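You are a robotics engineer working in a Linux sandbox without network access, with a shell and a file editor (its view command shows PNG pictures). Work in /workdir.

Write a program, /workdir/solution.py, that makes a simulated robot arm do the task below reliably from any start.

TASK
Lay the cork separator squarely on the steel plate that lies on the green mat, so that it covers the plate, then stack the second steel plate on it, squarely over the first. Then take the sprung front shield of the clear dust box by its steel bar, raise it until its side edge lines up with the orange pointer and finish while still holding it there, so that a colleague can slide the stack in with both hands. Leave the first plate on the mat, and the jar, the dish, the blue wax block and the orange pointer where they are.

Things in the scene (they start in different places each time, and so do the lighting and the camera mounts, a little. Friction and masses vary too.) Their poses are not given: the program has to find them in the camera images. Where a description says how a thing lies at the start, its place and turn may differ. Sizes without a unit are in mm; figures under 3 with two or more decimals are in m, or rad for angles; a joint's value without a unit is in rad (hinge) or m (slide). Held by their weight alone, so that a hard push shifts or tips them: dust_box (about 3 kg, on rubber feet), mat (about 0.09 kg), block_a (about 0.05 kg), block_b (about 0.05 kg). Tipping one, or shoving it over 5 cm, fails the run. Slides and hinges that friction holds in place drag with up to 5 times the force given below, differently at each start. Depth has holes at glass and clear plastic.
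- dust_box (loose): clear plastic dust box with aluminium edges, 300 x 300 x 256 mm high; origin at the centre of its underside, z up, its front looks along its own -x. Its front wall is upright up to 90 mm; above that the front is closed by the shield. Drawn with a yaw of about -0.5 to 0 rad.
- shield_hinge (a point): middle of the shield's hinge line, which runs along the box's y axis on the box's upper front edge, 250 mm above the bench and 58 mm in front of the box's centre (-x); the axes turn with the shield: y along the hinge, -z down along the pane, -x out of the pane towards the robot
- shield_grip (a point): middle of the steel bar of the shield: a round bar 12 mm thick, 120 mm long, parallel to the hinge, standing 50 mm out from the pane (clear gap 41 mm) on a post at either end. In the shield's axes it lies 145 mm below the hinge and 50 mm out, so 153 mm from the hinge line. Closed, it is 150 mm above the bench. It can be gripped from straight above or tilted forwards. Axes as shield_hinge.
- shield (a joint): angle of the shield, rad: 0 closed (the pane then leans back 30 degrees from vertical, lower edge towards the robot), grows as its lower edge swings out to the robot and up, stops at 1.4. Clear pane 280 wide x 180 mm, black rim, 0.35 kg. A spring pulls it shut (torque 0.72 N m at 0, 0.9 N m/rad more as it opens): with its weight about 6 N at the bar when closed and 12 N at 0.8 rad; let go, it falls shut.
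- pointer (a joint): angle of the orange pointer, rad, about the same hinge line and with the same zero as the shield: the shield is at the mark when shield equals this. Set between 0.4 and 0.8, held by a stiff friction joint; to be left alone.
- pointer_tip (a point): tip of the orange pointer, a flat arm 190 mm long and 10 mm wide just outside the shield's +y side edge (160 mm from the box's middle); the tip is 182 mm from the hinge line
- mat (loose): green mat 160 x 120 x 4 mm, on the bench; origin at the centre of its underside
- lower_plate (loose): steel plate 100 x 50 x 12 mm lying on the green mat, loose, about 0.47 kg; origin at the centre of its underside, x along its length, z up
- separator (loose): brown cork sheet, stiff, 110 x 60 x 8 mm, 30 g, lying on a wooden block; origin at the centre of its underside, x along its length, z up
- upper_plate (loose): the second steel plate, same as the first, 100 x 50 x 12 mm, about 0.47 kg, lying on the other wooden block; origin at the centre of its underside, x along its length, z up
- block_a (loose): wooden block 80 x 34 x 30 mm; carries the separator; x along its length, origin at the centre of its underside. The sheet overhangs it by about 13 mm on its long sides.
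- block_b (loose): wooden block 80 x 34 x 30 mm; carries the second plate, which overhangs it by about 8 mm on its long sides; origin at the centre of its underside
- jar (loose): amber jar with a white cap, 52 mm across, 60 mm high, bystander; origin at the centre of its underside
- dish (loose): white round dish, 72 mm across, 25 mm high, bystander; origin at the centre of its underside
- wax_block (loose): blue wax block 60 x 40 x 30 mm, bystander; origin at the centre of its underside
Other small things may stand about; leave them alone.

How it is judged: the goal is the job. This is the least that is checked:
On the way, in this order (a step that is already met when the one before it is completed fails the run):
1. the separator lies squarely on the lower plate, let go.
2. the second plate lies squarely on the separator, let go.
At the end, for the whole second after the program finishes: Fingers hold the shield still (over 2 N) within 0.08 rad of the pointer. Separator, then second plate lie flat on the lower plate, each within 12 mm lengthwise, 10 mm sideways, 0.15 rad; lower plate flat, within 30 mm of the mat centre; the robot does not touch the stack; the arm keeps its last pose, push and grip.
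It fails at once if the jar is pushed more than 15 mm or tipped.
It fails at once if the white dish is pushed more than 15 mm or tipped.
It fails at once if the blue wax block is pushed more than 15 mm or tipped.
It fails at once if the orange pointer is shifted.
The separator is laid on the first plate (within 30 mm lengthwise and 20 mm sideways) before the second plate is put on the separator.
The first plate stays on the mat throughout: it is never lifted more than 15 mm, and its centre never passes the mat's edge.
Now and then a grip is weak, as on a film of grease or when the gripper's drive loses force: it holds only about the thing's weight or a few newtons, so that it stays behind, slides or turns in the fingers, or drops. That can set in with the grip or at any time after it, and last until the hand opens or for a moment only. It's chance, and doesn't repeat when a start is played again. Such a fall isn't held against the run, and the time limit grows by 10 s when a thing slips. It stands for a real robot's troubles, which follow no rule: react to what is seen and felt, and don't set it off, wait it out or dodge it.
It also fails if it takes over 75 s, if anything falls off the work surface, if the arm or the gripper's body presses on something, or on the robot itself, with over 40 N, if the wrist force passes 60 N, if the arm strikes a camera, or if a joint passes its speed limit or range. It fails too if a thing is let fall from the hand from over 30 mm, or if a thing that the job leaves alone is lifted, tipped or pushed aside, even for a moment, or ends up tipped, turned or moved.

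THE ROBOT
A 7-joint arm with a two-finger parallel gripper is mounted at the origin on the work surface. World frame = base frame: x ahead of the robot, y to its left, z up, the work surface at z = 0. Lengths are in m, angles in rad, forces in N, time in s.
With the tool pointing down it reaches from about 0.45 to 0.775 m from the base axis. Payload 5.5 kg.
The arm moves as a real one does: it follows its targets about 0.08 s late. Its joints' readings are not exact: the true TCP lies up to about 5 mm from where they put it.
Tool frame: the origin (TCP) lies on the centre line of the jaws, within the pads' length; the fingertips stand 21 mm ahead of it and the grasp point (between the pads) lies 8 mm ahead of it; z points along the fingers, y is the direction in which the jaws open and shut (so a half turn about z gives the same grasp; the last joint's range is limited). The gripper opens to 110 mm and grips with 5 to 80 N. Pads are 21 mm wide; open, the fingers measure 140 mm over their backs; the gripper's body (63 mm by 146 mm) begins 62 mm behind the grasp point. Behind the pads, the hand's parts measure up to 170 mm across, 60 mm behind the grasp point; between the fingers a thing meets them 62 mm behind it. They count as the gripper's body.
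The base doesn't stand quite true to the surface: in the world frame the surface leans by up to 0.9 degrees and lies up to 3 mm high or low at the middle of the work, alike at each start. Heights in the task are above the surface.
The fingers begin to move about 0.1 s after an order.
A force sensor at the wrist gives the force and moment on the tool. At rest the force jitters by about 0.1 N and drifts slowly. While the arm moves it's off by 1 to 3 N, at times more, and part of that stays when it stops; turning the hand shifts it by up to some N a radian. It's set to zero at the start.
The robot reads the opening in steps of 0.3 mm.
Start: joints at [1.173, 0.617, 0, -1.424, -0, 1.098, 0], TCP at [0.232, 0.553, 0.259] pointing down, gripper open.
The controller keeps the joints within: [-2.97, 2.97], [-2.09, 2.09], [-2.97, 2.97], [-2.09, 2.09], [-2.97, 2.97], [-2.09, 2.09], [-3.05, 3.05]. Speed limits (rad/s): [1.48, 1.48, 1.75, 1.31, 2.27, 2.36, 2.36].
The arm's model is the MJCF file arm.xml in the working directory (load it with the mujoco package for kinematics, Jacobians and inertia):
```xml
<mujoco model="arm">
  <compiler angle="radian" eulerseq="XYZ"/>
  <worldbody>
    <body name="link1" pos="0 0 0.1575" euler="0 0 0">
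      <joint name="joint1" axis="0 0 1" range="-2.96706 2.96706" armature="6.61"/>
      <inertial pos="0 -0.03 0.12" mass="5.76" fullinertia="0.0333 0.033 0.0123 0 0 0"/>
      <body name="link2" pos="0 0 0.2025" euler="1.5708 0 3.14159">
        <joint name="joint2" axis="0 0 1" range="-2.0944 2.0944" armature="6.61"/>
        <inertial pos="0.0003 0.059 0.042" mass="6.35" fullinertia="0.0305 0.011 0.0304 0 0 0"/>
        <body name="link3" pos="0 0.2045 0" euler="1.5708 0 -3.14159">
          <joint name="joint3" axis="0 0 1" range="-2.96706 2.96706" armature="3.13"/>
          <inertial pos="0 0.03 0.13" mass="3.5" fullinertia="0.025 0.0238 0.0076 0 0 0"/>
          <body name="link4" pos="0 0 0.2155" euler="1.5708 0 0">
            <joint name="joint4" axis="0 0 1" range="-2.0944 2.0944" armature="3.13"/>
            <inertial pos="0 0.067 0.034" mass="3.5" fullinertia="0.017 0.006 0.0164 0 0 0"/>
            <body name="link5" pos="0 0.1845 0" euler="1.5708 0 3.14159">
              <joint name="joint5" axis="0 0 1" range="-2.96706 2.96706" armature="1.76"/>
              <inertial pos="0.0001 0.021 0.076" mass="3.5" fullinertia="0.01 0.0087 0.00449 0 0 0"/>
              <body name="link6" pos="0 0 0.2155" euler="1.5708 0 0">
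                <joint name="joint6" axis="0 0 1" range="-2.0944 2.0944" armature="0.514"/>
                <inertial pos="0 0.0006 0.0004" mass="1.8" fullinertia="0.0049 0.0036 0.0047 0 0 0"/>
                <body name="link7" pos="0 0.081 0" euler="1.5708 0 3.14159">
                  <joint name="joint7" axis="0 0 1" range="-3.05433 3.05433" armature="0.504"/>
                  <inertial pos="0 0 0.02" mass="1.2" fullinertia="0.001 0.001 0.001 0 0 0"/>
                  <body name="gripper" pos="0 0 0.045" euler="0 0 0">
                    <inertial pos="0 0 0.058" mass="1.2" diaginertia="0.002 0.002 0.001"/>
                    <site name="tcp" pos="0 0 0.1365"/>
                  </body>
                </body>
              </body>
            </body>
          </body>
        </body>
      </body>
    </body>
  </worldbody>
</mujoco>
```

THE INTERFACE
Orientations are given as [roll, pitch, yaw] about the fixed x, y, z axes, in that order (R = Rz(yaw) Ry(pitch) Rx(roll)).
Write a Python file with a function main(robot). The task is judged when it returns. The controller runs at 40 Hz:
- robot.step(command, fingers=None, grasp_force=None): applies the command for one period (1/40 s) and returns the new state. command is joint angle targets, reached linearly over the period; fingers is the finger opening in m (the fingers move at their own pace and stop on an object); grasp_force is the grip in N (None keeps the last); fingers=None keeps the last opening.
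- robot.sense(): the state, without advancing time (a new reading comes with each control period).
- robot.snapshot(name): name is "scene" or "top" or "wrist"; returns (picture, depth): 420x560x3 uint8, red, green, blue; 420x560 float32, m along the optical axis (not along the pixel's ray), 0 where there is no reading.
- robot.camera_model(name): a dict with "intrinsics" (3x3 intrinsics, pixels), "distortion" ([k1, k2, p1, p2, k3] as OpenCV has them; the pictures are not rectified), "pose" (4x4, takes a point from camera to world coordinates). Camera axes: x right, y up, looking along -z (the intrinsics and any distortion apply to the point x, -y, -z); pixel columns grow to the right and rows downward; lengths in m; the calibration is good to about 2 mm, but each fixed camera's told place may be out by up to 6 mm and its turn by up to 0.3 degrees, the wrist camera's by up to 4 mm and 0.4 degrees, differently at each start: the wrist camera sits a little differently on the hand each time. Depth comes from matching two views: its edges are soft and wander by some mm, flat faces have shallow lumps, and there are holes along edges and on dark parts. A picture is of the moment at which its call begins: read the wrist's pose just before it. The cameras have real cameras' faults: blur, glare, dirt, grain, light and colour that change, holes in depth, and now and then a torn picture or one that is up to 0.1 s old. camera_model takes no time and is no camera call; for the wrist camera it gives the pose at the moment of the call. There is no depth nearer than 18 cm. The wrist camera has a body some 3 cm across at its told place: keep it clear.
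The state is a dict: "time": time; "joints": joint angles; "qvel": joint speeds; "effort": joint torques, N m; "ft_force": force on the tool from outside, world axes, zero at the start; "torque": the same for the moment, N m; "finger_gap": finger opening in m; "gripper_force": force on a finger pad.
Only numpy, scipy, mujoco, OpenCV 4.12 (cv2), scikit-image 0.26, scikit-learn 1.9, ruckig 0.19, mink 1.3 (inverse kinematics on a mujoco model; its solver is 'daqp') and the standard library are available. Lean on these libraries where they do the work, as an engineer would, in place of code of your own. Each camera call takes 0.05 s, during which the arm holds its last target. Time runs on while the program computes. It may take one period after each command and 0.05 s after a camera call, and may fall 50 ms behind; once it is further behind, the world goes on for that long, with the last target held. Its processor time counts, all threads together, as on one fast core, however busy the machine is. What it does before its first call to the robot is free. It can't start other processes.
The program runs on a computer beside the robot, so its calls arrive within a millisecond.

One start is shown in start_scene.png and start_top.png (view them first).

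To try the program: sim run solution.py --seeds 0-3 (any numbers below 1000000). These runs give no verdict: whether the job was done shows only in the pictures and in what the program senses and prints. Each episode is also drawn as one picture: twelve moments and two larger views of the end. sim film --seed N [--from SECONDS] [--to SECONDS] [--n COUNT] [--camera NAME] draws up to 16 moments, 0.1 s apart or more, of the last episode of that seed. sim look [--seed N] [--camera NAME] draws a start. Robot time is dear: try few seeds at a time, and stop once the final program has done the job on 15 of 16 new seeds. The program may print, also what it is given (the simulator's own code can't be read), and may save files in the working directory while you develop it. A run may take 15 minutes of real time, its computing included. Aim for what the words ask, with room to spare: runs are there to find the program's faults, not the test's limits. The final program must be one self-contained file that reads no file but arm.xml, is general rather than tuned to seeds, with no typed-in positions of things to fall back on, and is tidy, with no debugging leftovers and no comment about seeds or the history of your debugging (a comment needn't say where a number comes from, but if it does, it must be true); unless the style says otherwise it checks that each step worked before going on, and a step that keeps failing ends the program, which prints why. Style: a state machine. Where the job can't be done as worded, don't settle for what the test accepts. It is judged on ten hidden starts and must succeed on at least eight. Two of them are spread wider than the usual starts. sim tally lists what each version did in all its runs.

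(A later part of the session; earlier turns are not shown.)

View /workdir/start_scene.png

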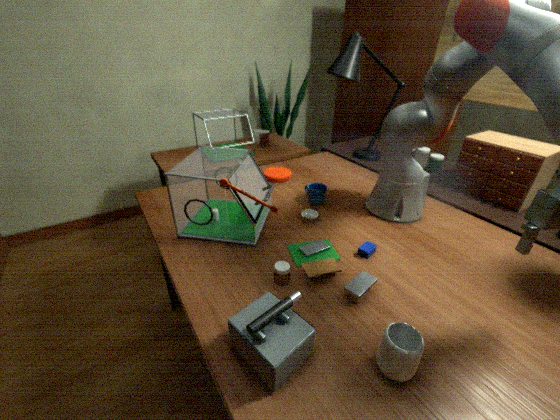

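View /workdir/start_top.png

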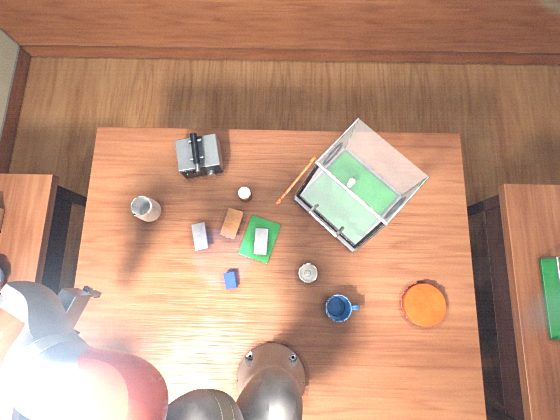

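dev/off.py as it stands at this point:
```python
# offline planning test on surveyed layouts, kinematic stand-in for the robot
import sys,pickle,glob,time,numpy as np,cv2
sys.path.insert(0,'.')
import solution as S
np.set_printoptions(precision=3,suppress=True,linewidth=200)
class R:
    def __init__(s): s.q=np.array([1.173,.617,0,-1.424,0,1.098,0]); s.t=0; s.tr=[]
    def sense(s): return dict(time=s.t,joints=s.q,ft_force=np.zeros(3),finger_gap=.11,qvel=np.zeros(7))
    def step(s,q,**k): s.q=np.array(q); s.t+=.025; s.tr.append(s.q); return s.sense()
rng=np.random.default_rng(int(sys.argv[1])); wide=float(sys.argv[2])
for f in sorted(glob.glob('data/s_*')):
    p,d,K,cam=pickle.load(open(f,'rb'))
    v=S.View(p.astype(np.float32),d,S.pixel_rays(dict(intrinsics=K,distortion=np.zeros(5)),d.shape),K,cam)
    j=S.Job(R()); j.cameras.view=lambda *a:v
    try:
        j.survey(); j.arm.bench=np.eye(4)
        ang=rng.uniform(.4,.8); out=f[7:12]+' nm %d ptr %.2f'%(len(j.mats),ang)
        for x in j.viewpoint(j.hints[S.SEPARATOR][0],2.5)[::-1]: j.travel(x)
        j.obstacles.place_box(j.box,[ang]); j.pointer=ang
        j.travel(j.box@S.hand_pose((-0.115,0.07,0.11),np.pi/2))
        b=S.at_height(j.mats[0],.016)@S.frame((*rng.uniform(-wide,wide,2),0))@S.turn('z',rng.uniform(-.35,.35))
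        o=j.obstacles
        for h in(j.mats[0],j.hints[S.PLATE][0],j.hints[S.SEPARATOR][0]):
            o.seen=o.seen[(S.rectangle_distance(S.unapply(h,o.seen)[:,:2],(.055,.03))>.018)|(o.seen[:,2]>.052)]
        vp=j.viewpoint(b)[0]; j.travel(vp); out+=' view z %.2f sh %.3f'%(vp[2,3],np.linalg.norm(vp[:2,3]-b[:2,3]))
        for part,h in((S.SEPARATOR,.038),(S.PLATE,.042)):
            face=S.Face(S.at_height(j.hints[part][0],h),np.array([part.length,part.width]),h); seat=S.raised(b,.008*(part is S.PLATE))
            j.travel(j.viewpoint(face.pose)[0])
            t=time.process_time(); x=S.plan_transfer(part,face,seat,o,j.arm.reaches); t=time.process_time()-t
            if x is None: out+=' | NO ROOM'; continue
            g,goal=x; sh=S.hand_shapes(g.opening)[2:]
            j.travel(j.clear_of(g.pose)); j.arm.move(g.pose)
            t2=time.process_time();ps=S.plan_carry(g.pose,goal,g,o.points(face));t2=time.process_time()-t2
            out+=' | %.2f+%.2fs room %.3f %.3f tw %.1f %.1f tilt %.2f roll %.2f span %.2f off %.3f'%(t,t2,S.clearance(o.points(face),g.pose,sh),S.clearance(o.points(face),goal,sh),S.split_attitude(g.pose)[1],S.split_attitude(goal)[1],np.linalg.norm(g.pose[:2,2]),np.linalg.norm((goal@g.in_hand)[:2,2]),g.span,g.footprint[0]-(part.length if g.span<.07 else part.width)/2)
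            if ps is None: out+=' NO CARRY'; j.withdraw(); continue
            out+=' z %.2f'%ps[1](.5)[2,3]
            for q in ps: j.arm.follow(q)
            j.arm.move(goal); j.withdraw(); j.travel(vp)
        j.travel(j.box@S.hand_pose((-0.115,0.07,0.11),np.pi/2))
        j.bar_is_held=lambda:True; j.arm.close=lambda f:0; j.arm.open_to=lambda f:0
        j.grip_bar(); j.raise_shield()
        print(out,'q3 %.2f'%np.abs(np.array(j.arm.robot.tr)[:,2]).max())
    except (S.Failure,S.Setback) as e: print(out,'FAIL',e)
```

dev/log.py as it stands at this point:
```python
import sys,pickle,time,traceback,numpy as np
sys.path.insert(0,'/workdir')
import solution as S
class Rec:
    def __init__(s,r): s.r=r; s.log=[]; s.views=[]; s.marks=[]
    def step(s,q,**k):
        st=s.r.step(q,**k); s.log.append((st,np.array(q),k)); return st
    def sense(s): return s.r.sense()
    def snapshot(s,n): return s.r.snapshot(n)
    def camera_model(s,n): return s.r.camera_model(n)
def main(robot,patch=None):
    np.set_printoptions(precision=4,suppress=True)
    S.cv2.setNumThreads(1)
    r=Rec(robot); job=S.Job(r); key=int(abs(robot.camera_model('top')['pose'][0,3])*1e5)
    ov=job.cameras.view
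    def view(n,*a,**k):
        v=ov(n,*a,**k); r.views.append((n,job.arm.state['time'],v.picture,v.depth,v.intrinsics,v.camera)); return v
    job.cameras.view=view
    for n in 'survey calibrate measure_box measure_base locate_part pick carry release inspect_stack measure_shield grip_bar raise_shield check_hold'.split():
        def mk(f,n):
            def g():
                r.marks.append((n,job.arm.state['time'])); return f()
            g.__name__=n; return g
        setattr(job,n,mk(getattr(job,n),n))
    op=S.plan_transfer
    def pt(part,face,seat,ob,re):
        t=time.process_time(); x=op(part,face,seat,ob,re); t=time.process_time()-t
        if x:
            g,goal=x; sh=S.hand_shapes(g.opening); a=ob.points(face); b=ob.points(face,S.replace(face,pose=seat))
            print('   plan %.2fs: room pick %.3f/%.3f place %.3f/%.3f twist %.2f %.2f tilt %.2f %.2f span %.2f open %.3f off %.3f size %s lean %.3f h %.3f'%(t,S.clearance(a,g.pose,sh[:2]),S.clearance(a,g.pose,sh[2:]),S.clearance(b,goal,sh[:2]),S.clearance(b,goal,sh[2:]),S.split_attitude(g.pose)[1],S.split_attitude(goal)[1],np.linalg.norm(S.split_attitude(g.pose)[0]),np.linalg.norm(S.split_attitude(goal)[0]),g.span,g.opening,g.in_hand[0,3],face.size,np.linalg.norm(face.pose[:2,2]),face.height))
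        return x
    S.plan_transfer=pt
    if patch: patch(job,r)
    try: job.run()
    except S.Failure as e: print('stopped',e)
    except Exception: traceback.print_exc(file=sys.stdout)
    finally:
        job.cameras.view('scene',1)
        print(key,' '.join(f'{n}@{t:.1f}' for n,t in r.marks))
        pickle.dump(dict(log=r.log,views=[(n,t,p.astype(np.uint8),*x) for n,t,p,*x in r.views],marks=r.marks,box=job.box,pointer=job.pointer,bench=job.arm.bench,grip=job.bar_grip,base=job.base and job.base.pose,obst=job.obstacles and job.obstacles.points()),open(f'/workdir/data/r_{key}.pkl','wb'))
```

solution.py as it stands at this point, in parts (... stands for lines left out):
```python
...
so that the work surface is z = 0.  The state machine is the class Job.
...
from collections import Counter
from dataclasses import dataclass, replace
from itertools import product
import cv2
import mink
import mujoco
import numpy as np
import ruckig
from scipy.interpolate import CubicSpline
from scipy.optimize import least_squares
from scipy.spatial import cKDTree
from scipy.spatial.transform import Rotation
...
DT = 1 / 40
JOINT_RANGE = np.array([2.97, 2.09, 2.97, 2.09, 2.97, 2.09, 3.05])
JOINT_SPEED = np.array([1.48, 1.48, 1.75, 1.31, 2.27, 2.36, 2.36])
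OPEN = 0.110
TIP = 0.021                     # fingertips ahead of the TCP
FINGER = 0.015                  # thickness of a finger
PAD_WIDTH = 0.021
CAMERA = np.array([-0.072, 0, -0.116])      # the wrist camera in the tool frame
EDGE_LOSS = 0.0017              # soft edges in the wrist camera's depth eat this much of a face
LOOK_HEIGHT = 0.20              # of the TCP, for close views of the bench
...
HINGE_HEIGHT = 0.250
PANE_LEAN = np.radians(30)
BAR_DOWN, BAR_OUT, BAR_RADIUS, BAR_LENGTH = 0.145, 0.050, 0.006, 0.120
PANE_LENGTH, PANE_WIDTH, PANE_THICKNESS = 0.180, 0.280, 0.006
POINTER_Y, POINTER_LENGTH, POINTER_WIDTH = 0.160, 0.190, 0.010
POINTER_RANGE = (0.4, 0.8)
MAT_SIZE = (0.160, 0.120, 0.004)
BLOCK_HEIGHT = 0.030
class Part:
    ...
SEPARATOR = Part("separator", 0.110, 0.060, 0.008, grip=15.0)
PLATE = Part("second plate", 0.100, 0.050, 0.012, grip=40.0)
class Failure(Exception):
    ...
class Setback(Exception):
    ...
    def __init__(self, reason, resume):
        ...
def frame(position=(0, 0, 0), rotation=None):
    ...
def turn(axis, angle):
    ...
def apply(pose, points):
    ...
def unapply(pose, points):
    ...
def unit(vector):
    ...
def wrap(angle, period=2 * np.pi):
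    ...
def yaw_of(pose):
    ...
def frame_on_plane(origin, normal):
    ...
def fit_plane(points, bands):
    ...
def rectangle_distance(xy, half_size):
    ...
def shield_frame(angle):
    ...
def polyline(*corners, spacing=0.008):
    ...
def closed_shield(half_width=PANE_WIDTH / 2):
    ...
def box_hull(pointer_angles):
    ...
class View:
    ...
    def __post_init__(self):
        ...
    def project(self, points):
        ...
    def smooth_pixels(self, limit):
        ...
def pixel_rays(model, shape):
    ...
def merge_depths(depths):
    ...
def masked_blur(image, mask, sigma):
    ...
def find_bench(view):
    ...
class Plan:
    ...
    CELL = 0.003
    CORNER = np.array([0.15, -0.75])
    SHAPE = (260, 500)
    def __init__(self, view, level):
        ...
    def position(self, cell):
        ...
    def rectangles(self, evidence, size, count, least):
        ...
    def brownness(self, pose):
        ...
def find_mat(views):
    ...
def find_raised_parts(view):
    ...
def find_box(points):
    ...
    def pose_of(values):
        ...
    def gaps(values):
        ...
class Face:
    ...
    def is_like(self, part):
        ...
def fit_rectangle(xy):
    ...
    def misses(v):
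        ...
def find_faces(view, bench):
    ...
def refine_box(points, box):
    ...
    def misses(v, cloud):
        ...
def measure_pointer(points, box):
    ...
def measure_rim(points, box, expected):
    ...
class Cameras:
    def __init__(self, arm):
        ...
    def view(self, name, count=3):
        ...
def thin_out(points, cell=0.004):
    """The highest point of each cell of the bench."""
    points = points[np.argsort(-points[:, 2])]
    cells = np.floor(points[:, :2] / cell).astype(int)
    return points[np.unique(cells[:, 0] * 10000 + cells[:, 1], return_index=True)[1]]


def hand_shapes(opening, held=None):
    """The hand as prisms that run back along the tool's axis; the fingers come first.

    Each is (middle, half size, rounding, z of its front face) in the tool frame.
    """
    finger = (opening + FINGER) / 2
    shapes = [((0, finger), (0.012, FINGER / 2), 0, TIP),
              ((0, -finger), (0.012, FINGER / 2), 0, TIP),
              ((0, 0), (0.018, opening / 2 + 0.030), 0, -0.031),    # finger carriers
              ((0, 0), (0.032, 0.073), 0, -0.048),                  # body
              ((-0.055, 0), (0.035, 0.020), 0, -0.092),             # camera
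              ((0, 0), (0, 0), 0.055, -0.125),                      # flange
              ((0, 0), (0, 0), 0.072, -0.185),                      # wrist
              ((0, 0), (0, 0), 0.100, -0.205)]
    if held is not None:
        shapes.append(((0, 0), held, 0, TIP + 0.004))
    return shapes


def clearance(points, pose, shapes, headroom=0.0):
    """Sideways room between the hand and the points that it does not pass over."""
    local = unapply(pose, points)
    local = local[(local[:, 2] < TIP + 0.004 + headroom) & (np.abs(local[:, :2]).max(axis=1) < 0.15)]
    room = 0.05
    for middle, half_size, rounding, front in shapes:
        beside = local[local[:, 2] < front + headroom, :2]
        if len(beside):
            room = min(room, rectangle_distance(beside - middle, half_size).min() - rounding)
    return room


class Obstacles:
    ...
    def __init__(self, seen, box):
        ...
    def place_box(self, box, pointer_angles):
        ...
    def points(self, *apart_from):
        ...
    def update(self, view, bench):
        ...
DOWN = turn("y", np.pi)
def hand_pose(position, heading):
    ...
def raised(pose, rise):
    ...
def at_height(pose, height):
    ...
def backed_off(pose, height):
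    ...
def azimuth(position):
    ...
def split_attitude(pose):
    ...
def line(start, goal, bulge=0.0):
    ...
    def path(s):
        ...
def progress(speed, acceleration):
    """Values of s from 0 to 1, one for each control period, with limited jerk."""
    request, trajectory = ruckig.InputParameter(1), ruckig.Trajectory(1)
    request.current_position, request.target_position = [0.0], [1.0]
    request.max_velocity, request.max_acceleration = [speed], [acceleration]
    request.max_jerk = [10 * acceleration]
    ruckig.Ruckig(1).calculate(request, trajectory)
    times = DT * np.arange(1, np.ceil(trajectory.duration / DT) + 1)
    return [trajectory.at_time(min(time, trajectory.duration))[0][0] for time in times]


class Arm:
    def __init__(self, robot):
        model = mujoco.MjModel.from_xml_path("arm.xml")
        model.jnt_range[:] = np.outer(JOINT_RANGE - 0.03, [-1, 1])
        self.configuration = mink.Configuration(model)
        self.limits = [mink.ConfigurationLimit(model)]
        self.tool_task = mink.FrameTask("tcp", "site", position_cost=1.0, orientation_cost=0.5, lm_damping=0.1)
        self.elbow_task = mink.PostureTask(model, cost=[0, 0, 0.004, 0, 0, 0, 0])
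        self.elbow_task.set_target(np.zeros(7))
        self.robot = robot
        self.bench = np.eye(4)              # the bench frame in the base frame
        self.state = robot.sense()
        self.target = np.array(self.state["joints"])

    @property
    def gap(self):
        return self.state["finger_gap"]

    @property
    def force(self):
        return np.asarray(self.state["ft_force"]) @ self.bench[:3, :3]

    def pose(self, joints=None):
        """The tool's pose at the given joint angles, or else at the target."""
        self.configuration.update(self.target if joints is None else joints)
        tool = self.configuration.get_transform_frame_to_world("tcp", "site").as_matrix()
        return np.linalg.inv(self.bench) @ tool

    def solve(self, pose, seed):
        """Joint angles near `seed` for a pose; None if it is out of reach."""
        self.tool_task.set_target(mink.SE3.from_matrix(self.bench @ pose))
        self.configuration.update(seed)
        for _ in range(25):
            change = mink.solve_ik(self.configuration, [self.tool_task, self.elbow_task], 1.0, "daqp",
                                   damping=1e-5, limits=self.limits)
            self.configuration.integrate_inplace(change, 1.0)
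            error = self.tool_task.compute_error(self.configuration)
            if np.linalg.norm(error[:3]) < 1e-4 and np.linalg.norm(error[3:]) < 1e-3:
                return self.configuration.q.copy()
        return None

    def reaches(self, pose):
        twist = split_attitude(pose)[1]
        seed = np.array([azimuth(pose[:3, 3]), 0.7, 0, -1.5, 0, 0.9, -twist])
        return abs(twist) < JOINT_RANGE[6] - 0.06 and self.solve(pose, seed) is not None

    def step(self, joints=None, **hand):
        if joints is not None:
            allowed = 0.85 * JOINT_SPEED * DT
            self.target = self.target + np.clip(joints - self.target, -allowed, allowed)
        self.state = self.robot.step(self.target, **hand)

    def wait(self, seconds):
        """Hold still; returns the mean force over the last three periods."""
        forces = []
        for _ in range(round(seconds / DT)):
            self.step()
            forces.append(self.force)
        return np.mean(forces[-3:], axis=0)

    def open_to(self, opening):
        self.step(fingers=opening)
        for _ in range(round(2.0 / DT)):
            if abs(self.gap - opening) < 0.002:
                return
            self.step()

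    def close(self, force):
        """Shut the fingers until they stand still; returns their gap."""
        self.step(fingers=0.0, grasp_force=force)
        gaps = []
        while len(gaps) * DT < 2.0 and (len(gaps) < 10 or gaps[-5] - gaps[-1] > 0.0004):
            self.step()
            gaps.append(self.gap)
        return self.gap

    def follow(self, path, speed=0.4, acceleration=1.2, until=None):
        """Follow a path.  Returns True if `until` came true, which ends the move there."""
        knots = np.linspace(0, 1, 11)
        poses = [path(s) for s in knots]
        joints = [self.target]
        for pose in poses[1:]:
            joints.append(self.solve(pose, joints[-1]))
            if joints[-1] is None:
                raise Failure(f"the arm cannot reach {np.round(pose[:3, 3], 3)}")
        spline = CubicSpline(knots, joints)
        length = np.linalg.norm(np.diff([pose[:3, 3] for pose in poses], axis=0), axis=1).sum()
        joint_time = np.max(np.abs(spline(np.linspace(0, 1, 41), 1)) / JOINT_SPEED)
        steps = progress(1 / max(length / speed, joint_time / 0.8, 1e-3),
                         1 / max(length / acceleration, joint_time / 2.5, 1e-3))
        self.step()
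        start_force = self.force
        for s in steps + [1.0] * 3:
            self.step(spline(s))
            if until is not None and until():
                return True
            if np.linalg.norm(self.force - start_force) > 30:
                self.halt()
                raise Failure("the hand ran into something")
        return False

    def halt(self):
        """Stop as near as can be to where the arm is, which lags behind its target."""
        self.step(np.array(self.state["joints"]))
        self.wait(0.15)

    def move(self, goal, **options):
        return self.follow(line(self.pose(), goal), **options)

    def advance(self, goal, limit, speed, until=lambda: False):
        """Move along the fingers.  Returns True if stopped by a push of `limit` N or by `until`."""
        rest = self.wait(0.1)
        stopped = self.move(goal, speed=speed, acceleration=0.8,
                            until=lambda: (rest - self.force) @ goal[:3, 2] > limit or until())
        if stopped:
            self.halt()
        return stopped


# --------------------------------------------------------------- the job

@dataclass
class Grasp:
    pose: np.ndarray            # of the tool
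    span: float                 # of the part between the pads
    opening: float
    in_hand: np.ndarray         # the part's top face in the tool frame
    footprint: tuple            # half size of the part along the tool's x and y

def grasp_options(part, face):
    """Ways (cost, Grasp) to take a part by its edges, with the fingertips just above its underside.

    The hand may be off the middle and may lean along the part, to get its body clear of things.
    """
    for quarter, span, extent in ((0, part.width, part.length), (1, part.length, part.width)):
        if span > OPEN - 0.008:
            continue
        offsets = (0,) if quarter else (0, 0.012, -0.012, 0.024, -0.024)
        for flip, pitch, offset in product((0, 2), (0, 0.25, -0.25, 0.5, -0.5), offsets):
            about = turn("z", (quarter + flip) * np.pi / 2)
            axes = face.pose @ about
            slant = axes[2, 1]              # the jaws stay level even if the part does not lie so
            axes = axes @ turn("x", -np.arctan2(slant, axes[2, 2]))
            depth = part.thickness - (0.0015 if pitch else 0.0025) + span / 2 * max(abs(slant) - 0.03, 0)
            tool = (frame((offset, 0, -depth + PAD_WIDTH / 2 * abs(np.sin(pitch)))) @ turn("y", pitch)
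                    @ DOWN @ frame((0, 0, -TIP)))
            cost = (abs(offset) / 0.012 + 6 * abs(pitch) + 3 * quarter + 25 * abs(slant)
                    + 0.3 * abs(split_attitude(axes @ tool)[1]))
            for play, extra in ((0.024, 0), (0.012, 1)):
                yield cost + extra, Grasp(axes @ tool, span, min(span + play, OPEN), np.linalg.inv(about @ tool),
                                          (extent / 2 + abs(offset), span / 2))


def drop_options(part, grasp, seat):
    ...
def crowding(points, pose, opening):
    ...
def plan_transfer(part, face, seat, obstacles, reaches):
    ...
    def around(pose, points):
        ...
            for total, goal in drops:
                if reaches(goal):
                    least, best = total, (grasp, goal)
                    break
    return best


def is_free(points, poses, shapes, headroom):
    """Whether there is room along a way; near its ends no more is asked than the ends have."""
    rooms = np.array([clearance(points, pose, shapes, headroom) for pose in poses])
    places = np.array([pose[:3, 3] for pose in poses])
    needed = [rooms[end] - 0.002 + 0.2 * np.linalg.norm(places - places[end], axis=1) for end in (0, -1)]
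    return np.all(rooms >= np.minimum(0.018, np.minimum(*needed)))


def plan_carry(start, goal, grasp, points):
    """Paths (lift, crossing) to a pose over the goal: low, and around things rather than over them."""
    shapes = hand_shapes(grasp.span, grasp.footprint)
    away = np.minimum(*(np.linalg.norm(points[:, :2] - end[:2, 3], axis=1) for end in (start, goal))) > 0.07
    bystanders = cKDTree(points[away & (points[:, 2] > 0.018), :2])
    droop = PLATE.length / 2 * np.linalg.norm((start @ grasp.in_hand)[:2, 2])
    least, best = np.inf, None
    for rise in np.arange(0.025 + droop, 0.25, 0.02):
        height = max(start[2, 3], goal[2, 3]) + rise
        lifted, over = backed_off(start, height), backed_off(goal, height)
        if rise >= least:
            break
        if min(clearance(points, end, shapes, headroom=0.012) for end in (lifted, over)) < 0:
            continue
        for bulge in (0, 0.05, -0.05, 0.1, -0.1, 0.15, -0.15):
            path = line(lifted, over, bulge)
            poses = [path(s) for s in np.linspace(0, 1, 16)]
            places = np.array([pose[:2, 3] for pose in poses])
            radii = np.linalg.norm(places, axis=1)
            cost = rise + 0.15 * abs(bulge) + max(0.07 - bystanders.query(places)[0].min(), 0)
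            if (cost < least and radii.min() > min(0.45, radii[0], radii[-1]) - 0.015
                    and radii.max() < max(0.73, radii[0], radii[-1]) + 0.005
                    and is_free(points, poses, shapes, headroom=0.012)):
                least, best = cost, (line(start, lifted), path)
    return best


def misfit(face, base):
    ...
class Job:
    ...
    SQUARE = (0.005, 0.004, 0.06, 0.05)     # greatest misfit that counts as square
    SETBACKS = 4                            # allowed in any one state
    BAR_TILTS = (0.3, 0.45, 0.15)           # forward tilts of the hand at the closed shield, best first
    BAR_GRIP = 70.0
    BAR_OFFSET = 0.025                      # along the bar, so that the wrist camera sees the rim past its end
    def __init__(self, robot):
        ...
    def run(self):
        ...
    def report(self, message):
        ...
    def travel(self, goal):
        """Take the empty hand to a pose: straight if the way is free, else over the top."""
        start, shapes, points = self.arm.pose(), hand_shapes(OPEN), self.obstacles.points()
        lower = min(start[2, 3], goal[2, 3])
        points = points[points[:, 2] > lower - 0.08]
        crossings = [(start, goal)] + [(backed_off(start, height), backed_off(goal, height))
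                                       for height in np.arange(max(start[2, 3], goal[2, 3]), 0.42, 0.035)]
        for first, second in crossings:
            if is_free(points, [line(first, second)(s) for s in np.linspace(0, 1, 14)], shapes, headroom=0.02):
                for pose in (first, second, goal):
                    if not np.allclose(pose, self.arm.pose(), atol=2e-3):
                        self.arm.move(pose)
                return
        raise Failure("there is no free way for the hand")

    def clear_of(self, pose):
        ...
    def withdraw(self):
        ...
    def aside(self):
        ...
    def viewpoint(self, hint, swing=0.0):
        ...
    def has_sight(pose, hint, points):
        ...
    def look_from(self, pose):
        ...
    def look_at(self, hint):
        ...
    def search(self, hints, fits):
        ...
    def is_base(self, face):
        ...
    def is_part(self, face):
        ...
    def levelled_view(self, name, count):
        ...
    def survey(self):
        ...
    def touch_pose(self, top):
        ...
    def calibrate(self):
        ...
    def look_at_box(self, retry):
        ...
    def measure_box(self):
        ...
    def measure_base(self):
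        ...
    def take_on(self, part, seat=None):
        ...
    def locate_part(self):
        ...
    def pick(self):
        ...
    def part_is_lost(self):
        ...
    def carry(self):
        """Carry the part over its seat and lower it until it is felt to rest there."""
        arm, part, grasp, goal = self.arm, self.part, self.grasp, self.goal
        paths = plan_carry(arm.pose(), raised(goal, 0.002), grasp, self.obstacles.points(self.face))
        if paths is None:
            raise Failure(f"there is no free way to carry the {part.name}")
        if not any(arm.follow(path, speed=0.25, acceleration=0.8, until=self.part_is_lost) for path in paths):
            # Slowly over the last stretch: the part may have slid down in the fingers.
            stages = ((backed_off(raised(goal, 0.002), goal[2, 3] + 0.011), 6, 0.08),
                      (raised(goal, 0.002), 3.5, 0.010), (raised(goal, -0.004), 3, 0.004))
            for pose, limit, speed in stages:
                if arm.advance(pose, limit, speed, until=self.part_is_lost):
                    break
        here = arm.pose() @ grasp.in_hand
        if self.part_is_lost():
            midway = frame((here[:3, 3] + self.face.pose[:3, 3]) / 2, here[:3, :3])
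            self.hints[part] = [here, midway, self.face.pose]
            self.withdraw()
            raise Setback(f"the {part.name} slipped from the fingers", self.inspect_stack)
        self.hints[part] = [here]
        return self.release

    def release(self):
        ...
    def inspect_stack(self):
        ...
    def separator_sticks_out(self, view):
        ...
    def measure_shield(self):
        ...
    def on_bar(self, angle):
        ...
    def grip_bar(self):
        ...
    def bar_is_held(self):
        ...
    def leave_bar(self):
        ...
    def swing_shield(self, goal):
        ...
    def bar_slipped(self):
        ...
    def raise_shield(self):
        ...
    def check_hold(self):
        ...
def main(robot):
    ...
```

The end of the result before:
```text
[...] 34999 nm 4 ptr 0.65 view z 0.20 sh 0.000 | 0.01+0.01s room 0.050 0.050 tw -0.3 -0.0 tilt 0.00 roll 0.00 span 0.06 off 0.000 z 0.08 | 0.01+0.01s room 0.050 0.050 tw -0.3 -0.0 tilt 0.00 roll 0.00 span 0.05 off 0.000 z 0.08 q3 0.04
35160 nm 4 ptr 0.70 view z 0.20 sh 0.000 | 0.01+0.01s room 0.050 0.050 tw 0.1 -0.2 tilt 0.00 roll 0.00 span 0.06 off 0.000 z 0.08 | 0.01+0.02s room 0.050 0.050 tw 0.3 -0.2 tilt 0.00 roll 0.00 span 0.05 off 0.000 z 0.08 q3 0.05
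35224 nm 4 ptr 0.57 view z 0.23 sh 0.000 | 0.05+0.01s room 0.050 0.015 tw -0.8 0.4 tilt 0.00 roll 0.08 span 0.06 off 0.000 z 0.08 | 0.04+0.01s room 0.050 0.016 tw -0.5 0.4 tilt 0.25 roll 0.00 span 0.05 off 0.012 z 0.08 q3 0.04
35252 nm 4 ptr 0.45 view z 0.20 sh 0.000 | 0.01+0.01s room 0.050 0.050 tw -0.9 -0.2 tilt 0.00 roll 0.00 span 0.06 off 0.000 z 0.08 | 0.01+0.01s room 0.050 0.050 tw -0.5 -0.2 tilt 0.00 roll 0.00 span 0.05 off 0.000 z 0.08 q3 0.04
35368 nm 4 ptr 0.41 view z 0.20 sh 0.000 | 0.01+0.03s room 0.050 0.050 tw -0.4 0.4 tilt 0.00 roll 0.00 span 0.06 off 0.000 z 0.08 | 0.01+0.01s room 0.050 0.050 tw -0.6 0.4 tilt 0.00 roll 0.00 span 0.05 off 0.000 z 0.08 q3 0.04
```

```bash
cd /workdir; python - <<'E'
s=open('solution.py').read()
def rep(a,b):
    global s
    assert s.count(a)==1,(s.count(a),a)
    s=s.replace(a,b)
rep("    footprint: tuple            # half size of the part along the tool's x and y\n","")
rep(''', np.linalg.inv(about @ tool),
                                          (extent / 2 + abs(offset), span / 2))''',''', np.linalg.inv(about @ tool))''')
rep("for quarter, span, extent in ((0, part.width, part.length), (1, part.length, part.width)):","for quarter, span in enumerate((part.width, part.length)):")
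rep("def hand_shapes(opening, held=None):","def hand_shapes(opening):")
i=s.index("    shapes = [((0, finger)");j=s.index("def clearance")
s=s[:i]+'''    return [((0, finger), (0.012, FINGER / 2), 0, TIP),
            ((0, -finger), (0.012, FINGER / 2), 0, TIP),
            ((0, 0), (0.018, opening / 2 + 0.030), 0, -0.031),      # finger carriers
            ((0, 0), (0.032, 0.073), 0, -0.048),                    # body
            ((-0.055, 0), (0.035, 0.020), 0, -0.092),               # camera
            ((0, 0), (0, 0), 0.055, -0.125),                        # flange
            ((0, 0), (0, 0), 0.072, -0.185),                        # wrist
            ((0, 0), (0, 0), 0.100, -0.205)]


'''+s[j:]
rep("TIP + 0.004 + headroom","TIP + headroom")
rep("def is_free(points, poses, shapes, headroom):","def is_free(poses, room):")
rep("rooms = np.array([clearance(points, pose, shapes, headroom) for pose in poses])","rooms = np.array([room(pose) for pose in poses])")
rep("def plan_carry(start, goal, grasp, points):","def plan_carry(part, grasp, start, goal, points):")
rep('''    shapes = hand_shapes(grasp.span, grasp.footprint)
''','''    hand, load = hand_shapes(grasp.span), [((0, 0), (part.length / 2, part.width / 2), 0, part.thickness)]

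    def room(pose):
        return min(clearance(points, pose, hand, headroom=0.01),
                   clearance(points, pose @ grasp.in_hand @ DOWN, load, headroom=0.012))

''')
rep("droop = PLATE.length / 2","droop = part.length / 2")
rep("if min(clearance(points, end, shapes, headroom=0.012) for end in (lifted, over)) < 0:","if min(room(lifted), room(over)) < -0.003:")
rep("is_free(points, poses, shapes, headroom=0.012)","is_free(poses, room)")
rep('''            if is_free(points, [line(first, second)(s) for s in np.linspace(0, 1, 14)], shapes, headroom=0.02):
''','''            path = line(first, second)
            if is_free([path(s) for s in np.linspace(0, 1, 14)],
                       lambda pose: clearance(points, pose, shapes, headroom=0.02)):
''')
rep("plan_carry(arm.pose(), raised(goal, 0.002), grasp,","plan_carry(part, grasp, arm.pose(), raised(goal, 0.002),")
open('solution.py','w').write(s)
s=open('dev/off.py').read().replace("plan_carry(g.pose,goal,g,","plan_carry(part,g,g.pose,goal,").replace("g.footprint[0]-(part.length if g.span<.07 else part.width)/2","g.in_hand[0,3]")
open('dev/off.py','w').write(s)
E
for i in 1 2 3; do OMP_NUM_THREADS=1 python dev/off.py $i .045 > /tmp/o$i & done; wait; cat /tmp/o? | grep -E "FAIL|NO |roll 0.[01][1-9]|tilt 0.[1-9]| z 0.1[2-9]|room 0.00| 0.00[0-9] tw"; sim run dev/log.py --seeds 21,26,11
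```

```text
32312 nm 4 ptr 0.62 view z 0.20 sh 0.043 | 0.10+0.01s room 0.050 0.050 tw -0.6 -0.4 tilt 0.25 roll 0.00 span 0.06 off 0.001 z 0.08 | 0.13+0.02s room 0.050 0.050 tw -0.8 -0.4 tilt 0.25 roll 0.00 span 0.05 off 0.002 z 0.08 q3 0.03
32326 nm 4 ptr 0.53 view z 0.23 sh 0.000 | 0.03+0.01s room 0.050 0.018 tw -0.6 -0.5 tilt 0.25 roll 0.00 span 0.06 off -0.001 z 0.08 | 0.03+0.01s room 0.050 0.016 tw -0.6 -0.5 tilt 0.25 roll 0.00 span 0.05 off -0.002 z 0.08 q3 0.04
34750 nm 4 ptr 0.73 view z 0.20 sh 0.000 | 0.03+0.02s room 0.050 0.026 tw -0.4 -0.1 tilt 0.25 roll 0.00 span 0.06 off -0.001 z 0.08 | 0.04+0.02s room 0.050 0.024 tw -0.6 -0.1 tilt 0.25 roll 0.00 span 0.05 off -0.002 z 0.08 q3 0.09
34808 nm 4 ptr 0.72 view z 0.20 sh 0.000 | 0.03+0.17s room 0.050 0.030 tw -0.4 -0.3 tilt 0.25 roll 0.00 span 0.06 off -0.001 z 0.12 FAIL the arm cannot reach [0.468 0.081 0.119]
32267 nm 4 ptr 0.64 view z 0.20 sh 0.045 | 0.06+0.04s room 0.050 0.016 tw -0.2 0.3 tilt 0.25 roll 0.00 span 0.06 off -0.013 z 0.08 FAIL the arm cannot reach [0.469 0.11  0.079]
32326 nm 4 ptr 0.57 view z 0.23 sh 0.000 | 0.02+0.01s room 0.050 0.018 tw -0.6 -0.4 tilt 0.25 roll 0.00 span 0.06 off -0.001 z 0.08 | 0.02+0.01s room 0.050 0.016 tw -0.6 -0.4 tilt 0.25 roll 0.00 span 0.05 off -0.002 z 0.08 q3 0.03
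34648 nm 4 ptr 0.76 view z 0.20 sh 0.045 | 0.04+0.02s room 0.050 0.031 tw -0.4 -0.1 tilt 0.25 roll 0.00 span 0.06 off -0.001 z 0.08 | 0.04+0.01s room 0.050 0.029 tw -0.4 -0.1 tilt 0.25 roll 0.00 span 0.05 off -0.002 z 0.08 q3 0.06
34999 nm 4 ptr 0.79 view z 0.20 sh 0.019 | 0.01+0.02s room 0.050 0.050 tw -0.3 0.0 tilt 0.00 roll 0.00 span 0.06 off -0.000 z 0.08 FAIL the arm cannot reach [0.414 0.075 0.078]
35224 nm 4 ptr 0.41 view z 0.20 sh 0.000 | 0.03+0.10s room 0.050 0.021 tw -0.9 0.5 tilt 0.00 roll 0.00 span 0.06 off -0.012 z 0.14 | 0.03+0.01s room 0.050 0.021 tw -0.5 -2.6 tilt 0.00 roll 0.00 span 0.05 off 0.012 z 0.08 q3 0.07
32312 nm 4 ptr 0.69 view z 0.20 sh 0.048 | 0.10+0.01s room 0.050 0.050 tw -0.6 -0.3 tilt 0.25 roll 0.00 span 0.06 off 0.001 z 0.08 | 0.13+0.02s room 0.050 0.050 tw -0.8 -0.3 tilt 0.25 roll 0.00 span 0.05 off 0.002 z 0.08 q3 0.03
34808 nm 4 ptr 0.79 view z 0.20 sh 0.045 | 0.13+0.07s room 0.050 0.018 tw -0.4 -0.1 tilt 0.25 roll 0.08 span 0.06 off -0.001 z 0.10 FAIL the arm cannot reach [ 0.478 -0.014  0.099]
34926 nm 4 ptr 0.71 view z 0.20 sh 0.045 | 0.04+0.01s room 0.050 0.026 tw -0.5 -0.6 tilt 0.25 roll 0.00 span 0.06 off -0.001 z 0.08 | 0.03+0.01s room 0.050 0.026 tw -0.3 -0.6 tilt 0.25 roll 0.00 span 0.05 off -0.002 z 0.08 q3 0.08
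34999 nm 4 ptr 0.43 view z 0.20 sh 0.020 | 0.01+0.01s room 0.050 0.050 tw -0.3 0.3 tilt 0.00 roll 0.00 span 0.06 off -0.000 z 0.08 FAIL the arm cannot reach [0.418 0.033 0.078]
35224 nm 4 ptr 0.79 view z 0.20 sh 0.045 | 0.53+0.04s room 0.050 0.008 tw -0.8 -2.9 tilt 0.48 roll 0.00 span 0.06 off 0.010 z 0.08 | 0.34+0.01s room 0.050 0.018 tw 1.1 1.8 tilt 0.25 roll 0.00 span 0.10 off 0.002 z 0.08 q3 0.04
seed 21: ran (22.06 s, 0.73 s of it while the program computed)
  peaks (forces smoothed over 0.04 s; joint_speed as a share of its limit): {'wrist_N': 7.37, 'joint_speed': 0.8}
  printed:
    [ 10.3 s] wrist camera corrected by [-1.2 -2.4 -2.6] mm
    [ 12.0 s] the pointer stands at 0.648 rad
       plan 0.14s: room pick 0.050/0.050 place 0.025/0.031 twist -0.29 0.01 tilt 0.50 0.50 span 0.06 open 0.084 off -0.001 size [0.108  0.0591] lean 0.002 h 0.038
    stopped the arm cannot reach [0.528 0.116 0.08 ]
    34750 survey@0.0 calibrate@0.0 measure_box@10.3 measure_base@12.0 locate_part@13.6 pick@15.1 carry@20.1
seed 26: ran (51.06 s, 0.81 s of it while the program computed)
  peaks (forces smoothed over 0.04 s; joint_speed as a share of its limit): {'wrist_N': 10.52, 'joint_speed': 0.8}
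  printed:
    [  9.9 s] wrist camera corrected by [0.7 2.4 0.5] mm
    [ 12.1 s] the pointer stands at 0.722 rad
       plan 0.10s: room pick 0.050/0.050 place 0.030/0.014 twist -0.80 0.01 tilt 0.00 0.08 span 0.06 open 0.084 off -0.000 size [0.1098 0.0586] lean 0.009 h 0.038
    [ 28.1 s] the separator lies on the first plate, off by 0.8 mm lengthwise, 0.4 mm sideways, 0.006 rad
       plan 0.08s: room pick 0.034/0.050 place 0.010/0.025 twist -0.46 0.01 tilt 0.50 0.50 span 0.05 open 0.074 off 0.003 size [0.0999 0.0484] lean 0.010 h 0.042
    [ 40.6 s] the second plate lies on the separator, off by 0.7 mm lengthwise, 0.0 mm sideways, 0.005 rad
    [ 43.2 s] the pointer stands at 0.719 rad
    [ 49.7 s] done: the shield is held at the pointer, and its rim is seen at 0.721 rad
    35224 survey@0.0 calibrate@0.0 measure_box@9.9 measure_base@12.1 locate_part@15.7 pick@17.7 carry@20.9 release@26.0 inspect_stack@27.3 locate_part@28.1 pick@29.4 carry@33.4 release@37.8 inspect_stack@39.1 measure_shield@40.6 grip_bar@43.2 raise_shield@46.5 check_hold@49.1
seed 11: ran (46.75 s, 0.62 s of it while the program computed)
  peaks (forces smoothed over 0.04 s; joint_speed as a share of its limit): {'wrist_N': 10.93, 'joint_speed': 0.8}
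  printed:
    [  9.9 s] wrist camera corrected by [-2.9  1.6  1.4] mm
    [ 11.6 s] the pointer stands at 0.457 rad
       plan 0.01s: room pick 0.049/0.050 place 0.050/0.029 twist -0.24 0.69 tilt 0.00 0.00 span 0.06 open 0.084 off -0.000 size [0.1088 0.0586] lean 0.003 h 0.038
    [ 24.7 s] the separator lies on the first plate, off by 0.4 mm lengthwise, 0.6 mm sideways, 0.003 rad
       plan 0.02s: room pick 0.050/0.050 place 0.050/0.029 twist -0.43 0.69 tilt 0.00 0.00 span 0.05 open 0.074 off -0.000 size [0.0984 0.0484] lean 0.005 h 0.042
    [ 38.0 s] the second plate lies on the separator, off by 0.3 mm lengthwise, 0.2 mm sideways, 0.005 rad
    [ 39.5 s] the pointer stands at 0.466 rad
    [ 45.4 s] done: the shield is held at the pointer, and its rim is seen at 0.477 rad
    32267 survey@0.0 calibrate@0.0 measure_box@9.9 measure_base@11.6 locate_part@13.1 pick@14.6 carry@17.2 release@23.0 inspect_stack@24.2 locate_part@24.7 pick@26.8 carry@29.9 release@36.3 inspect_stack@37.5 measure_shield@38.0 grip_bar@39.5 raise_shield@42.9 check_hold@44.8
seed 11 drawn, picture: /workdir/pics/film_40_11.png
seed 21 drawn, picture: /workdir/pics/film_40_21.png
seed 26 drawn, picture: /workdir/pics/film_40_26.png
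3 run
```

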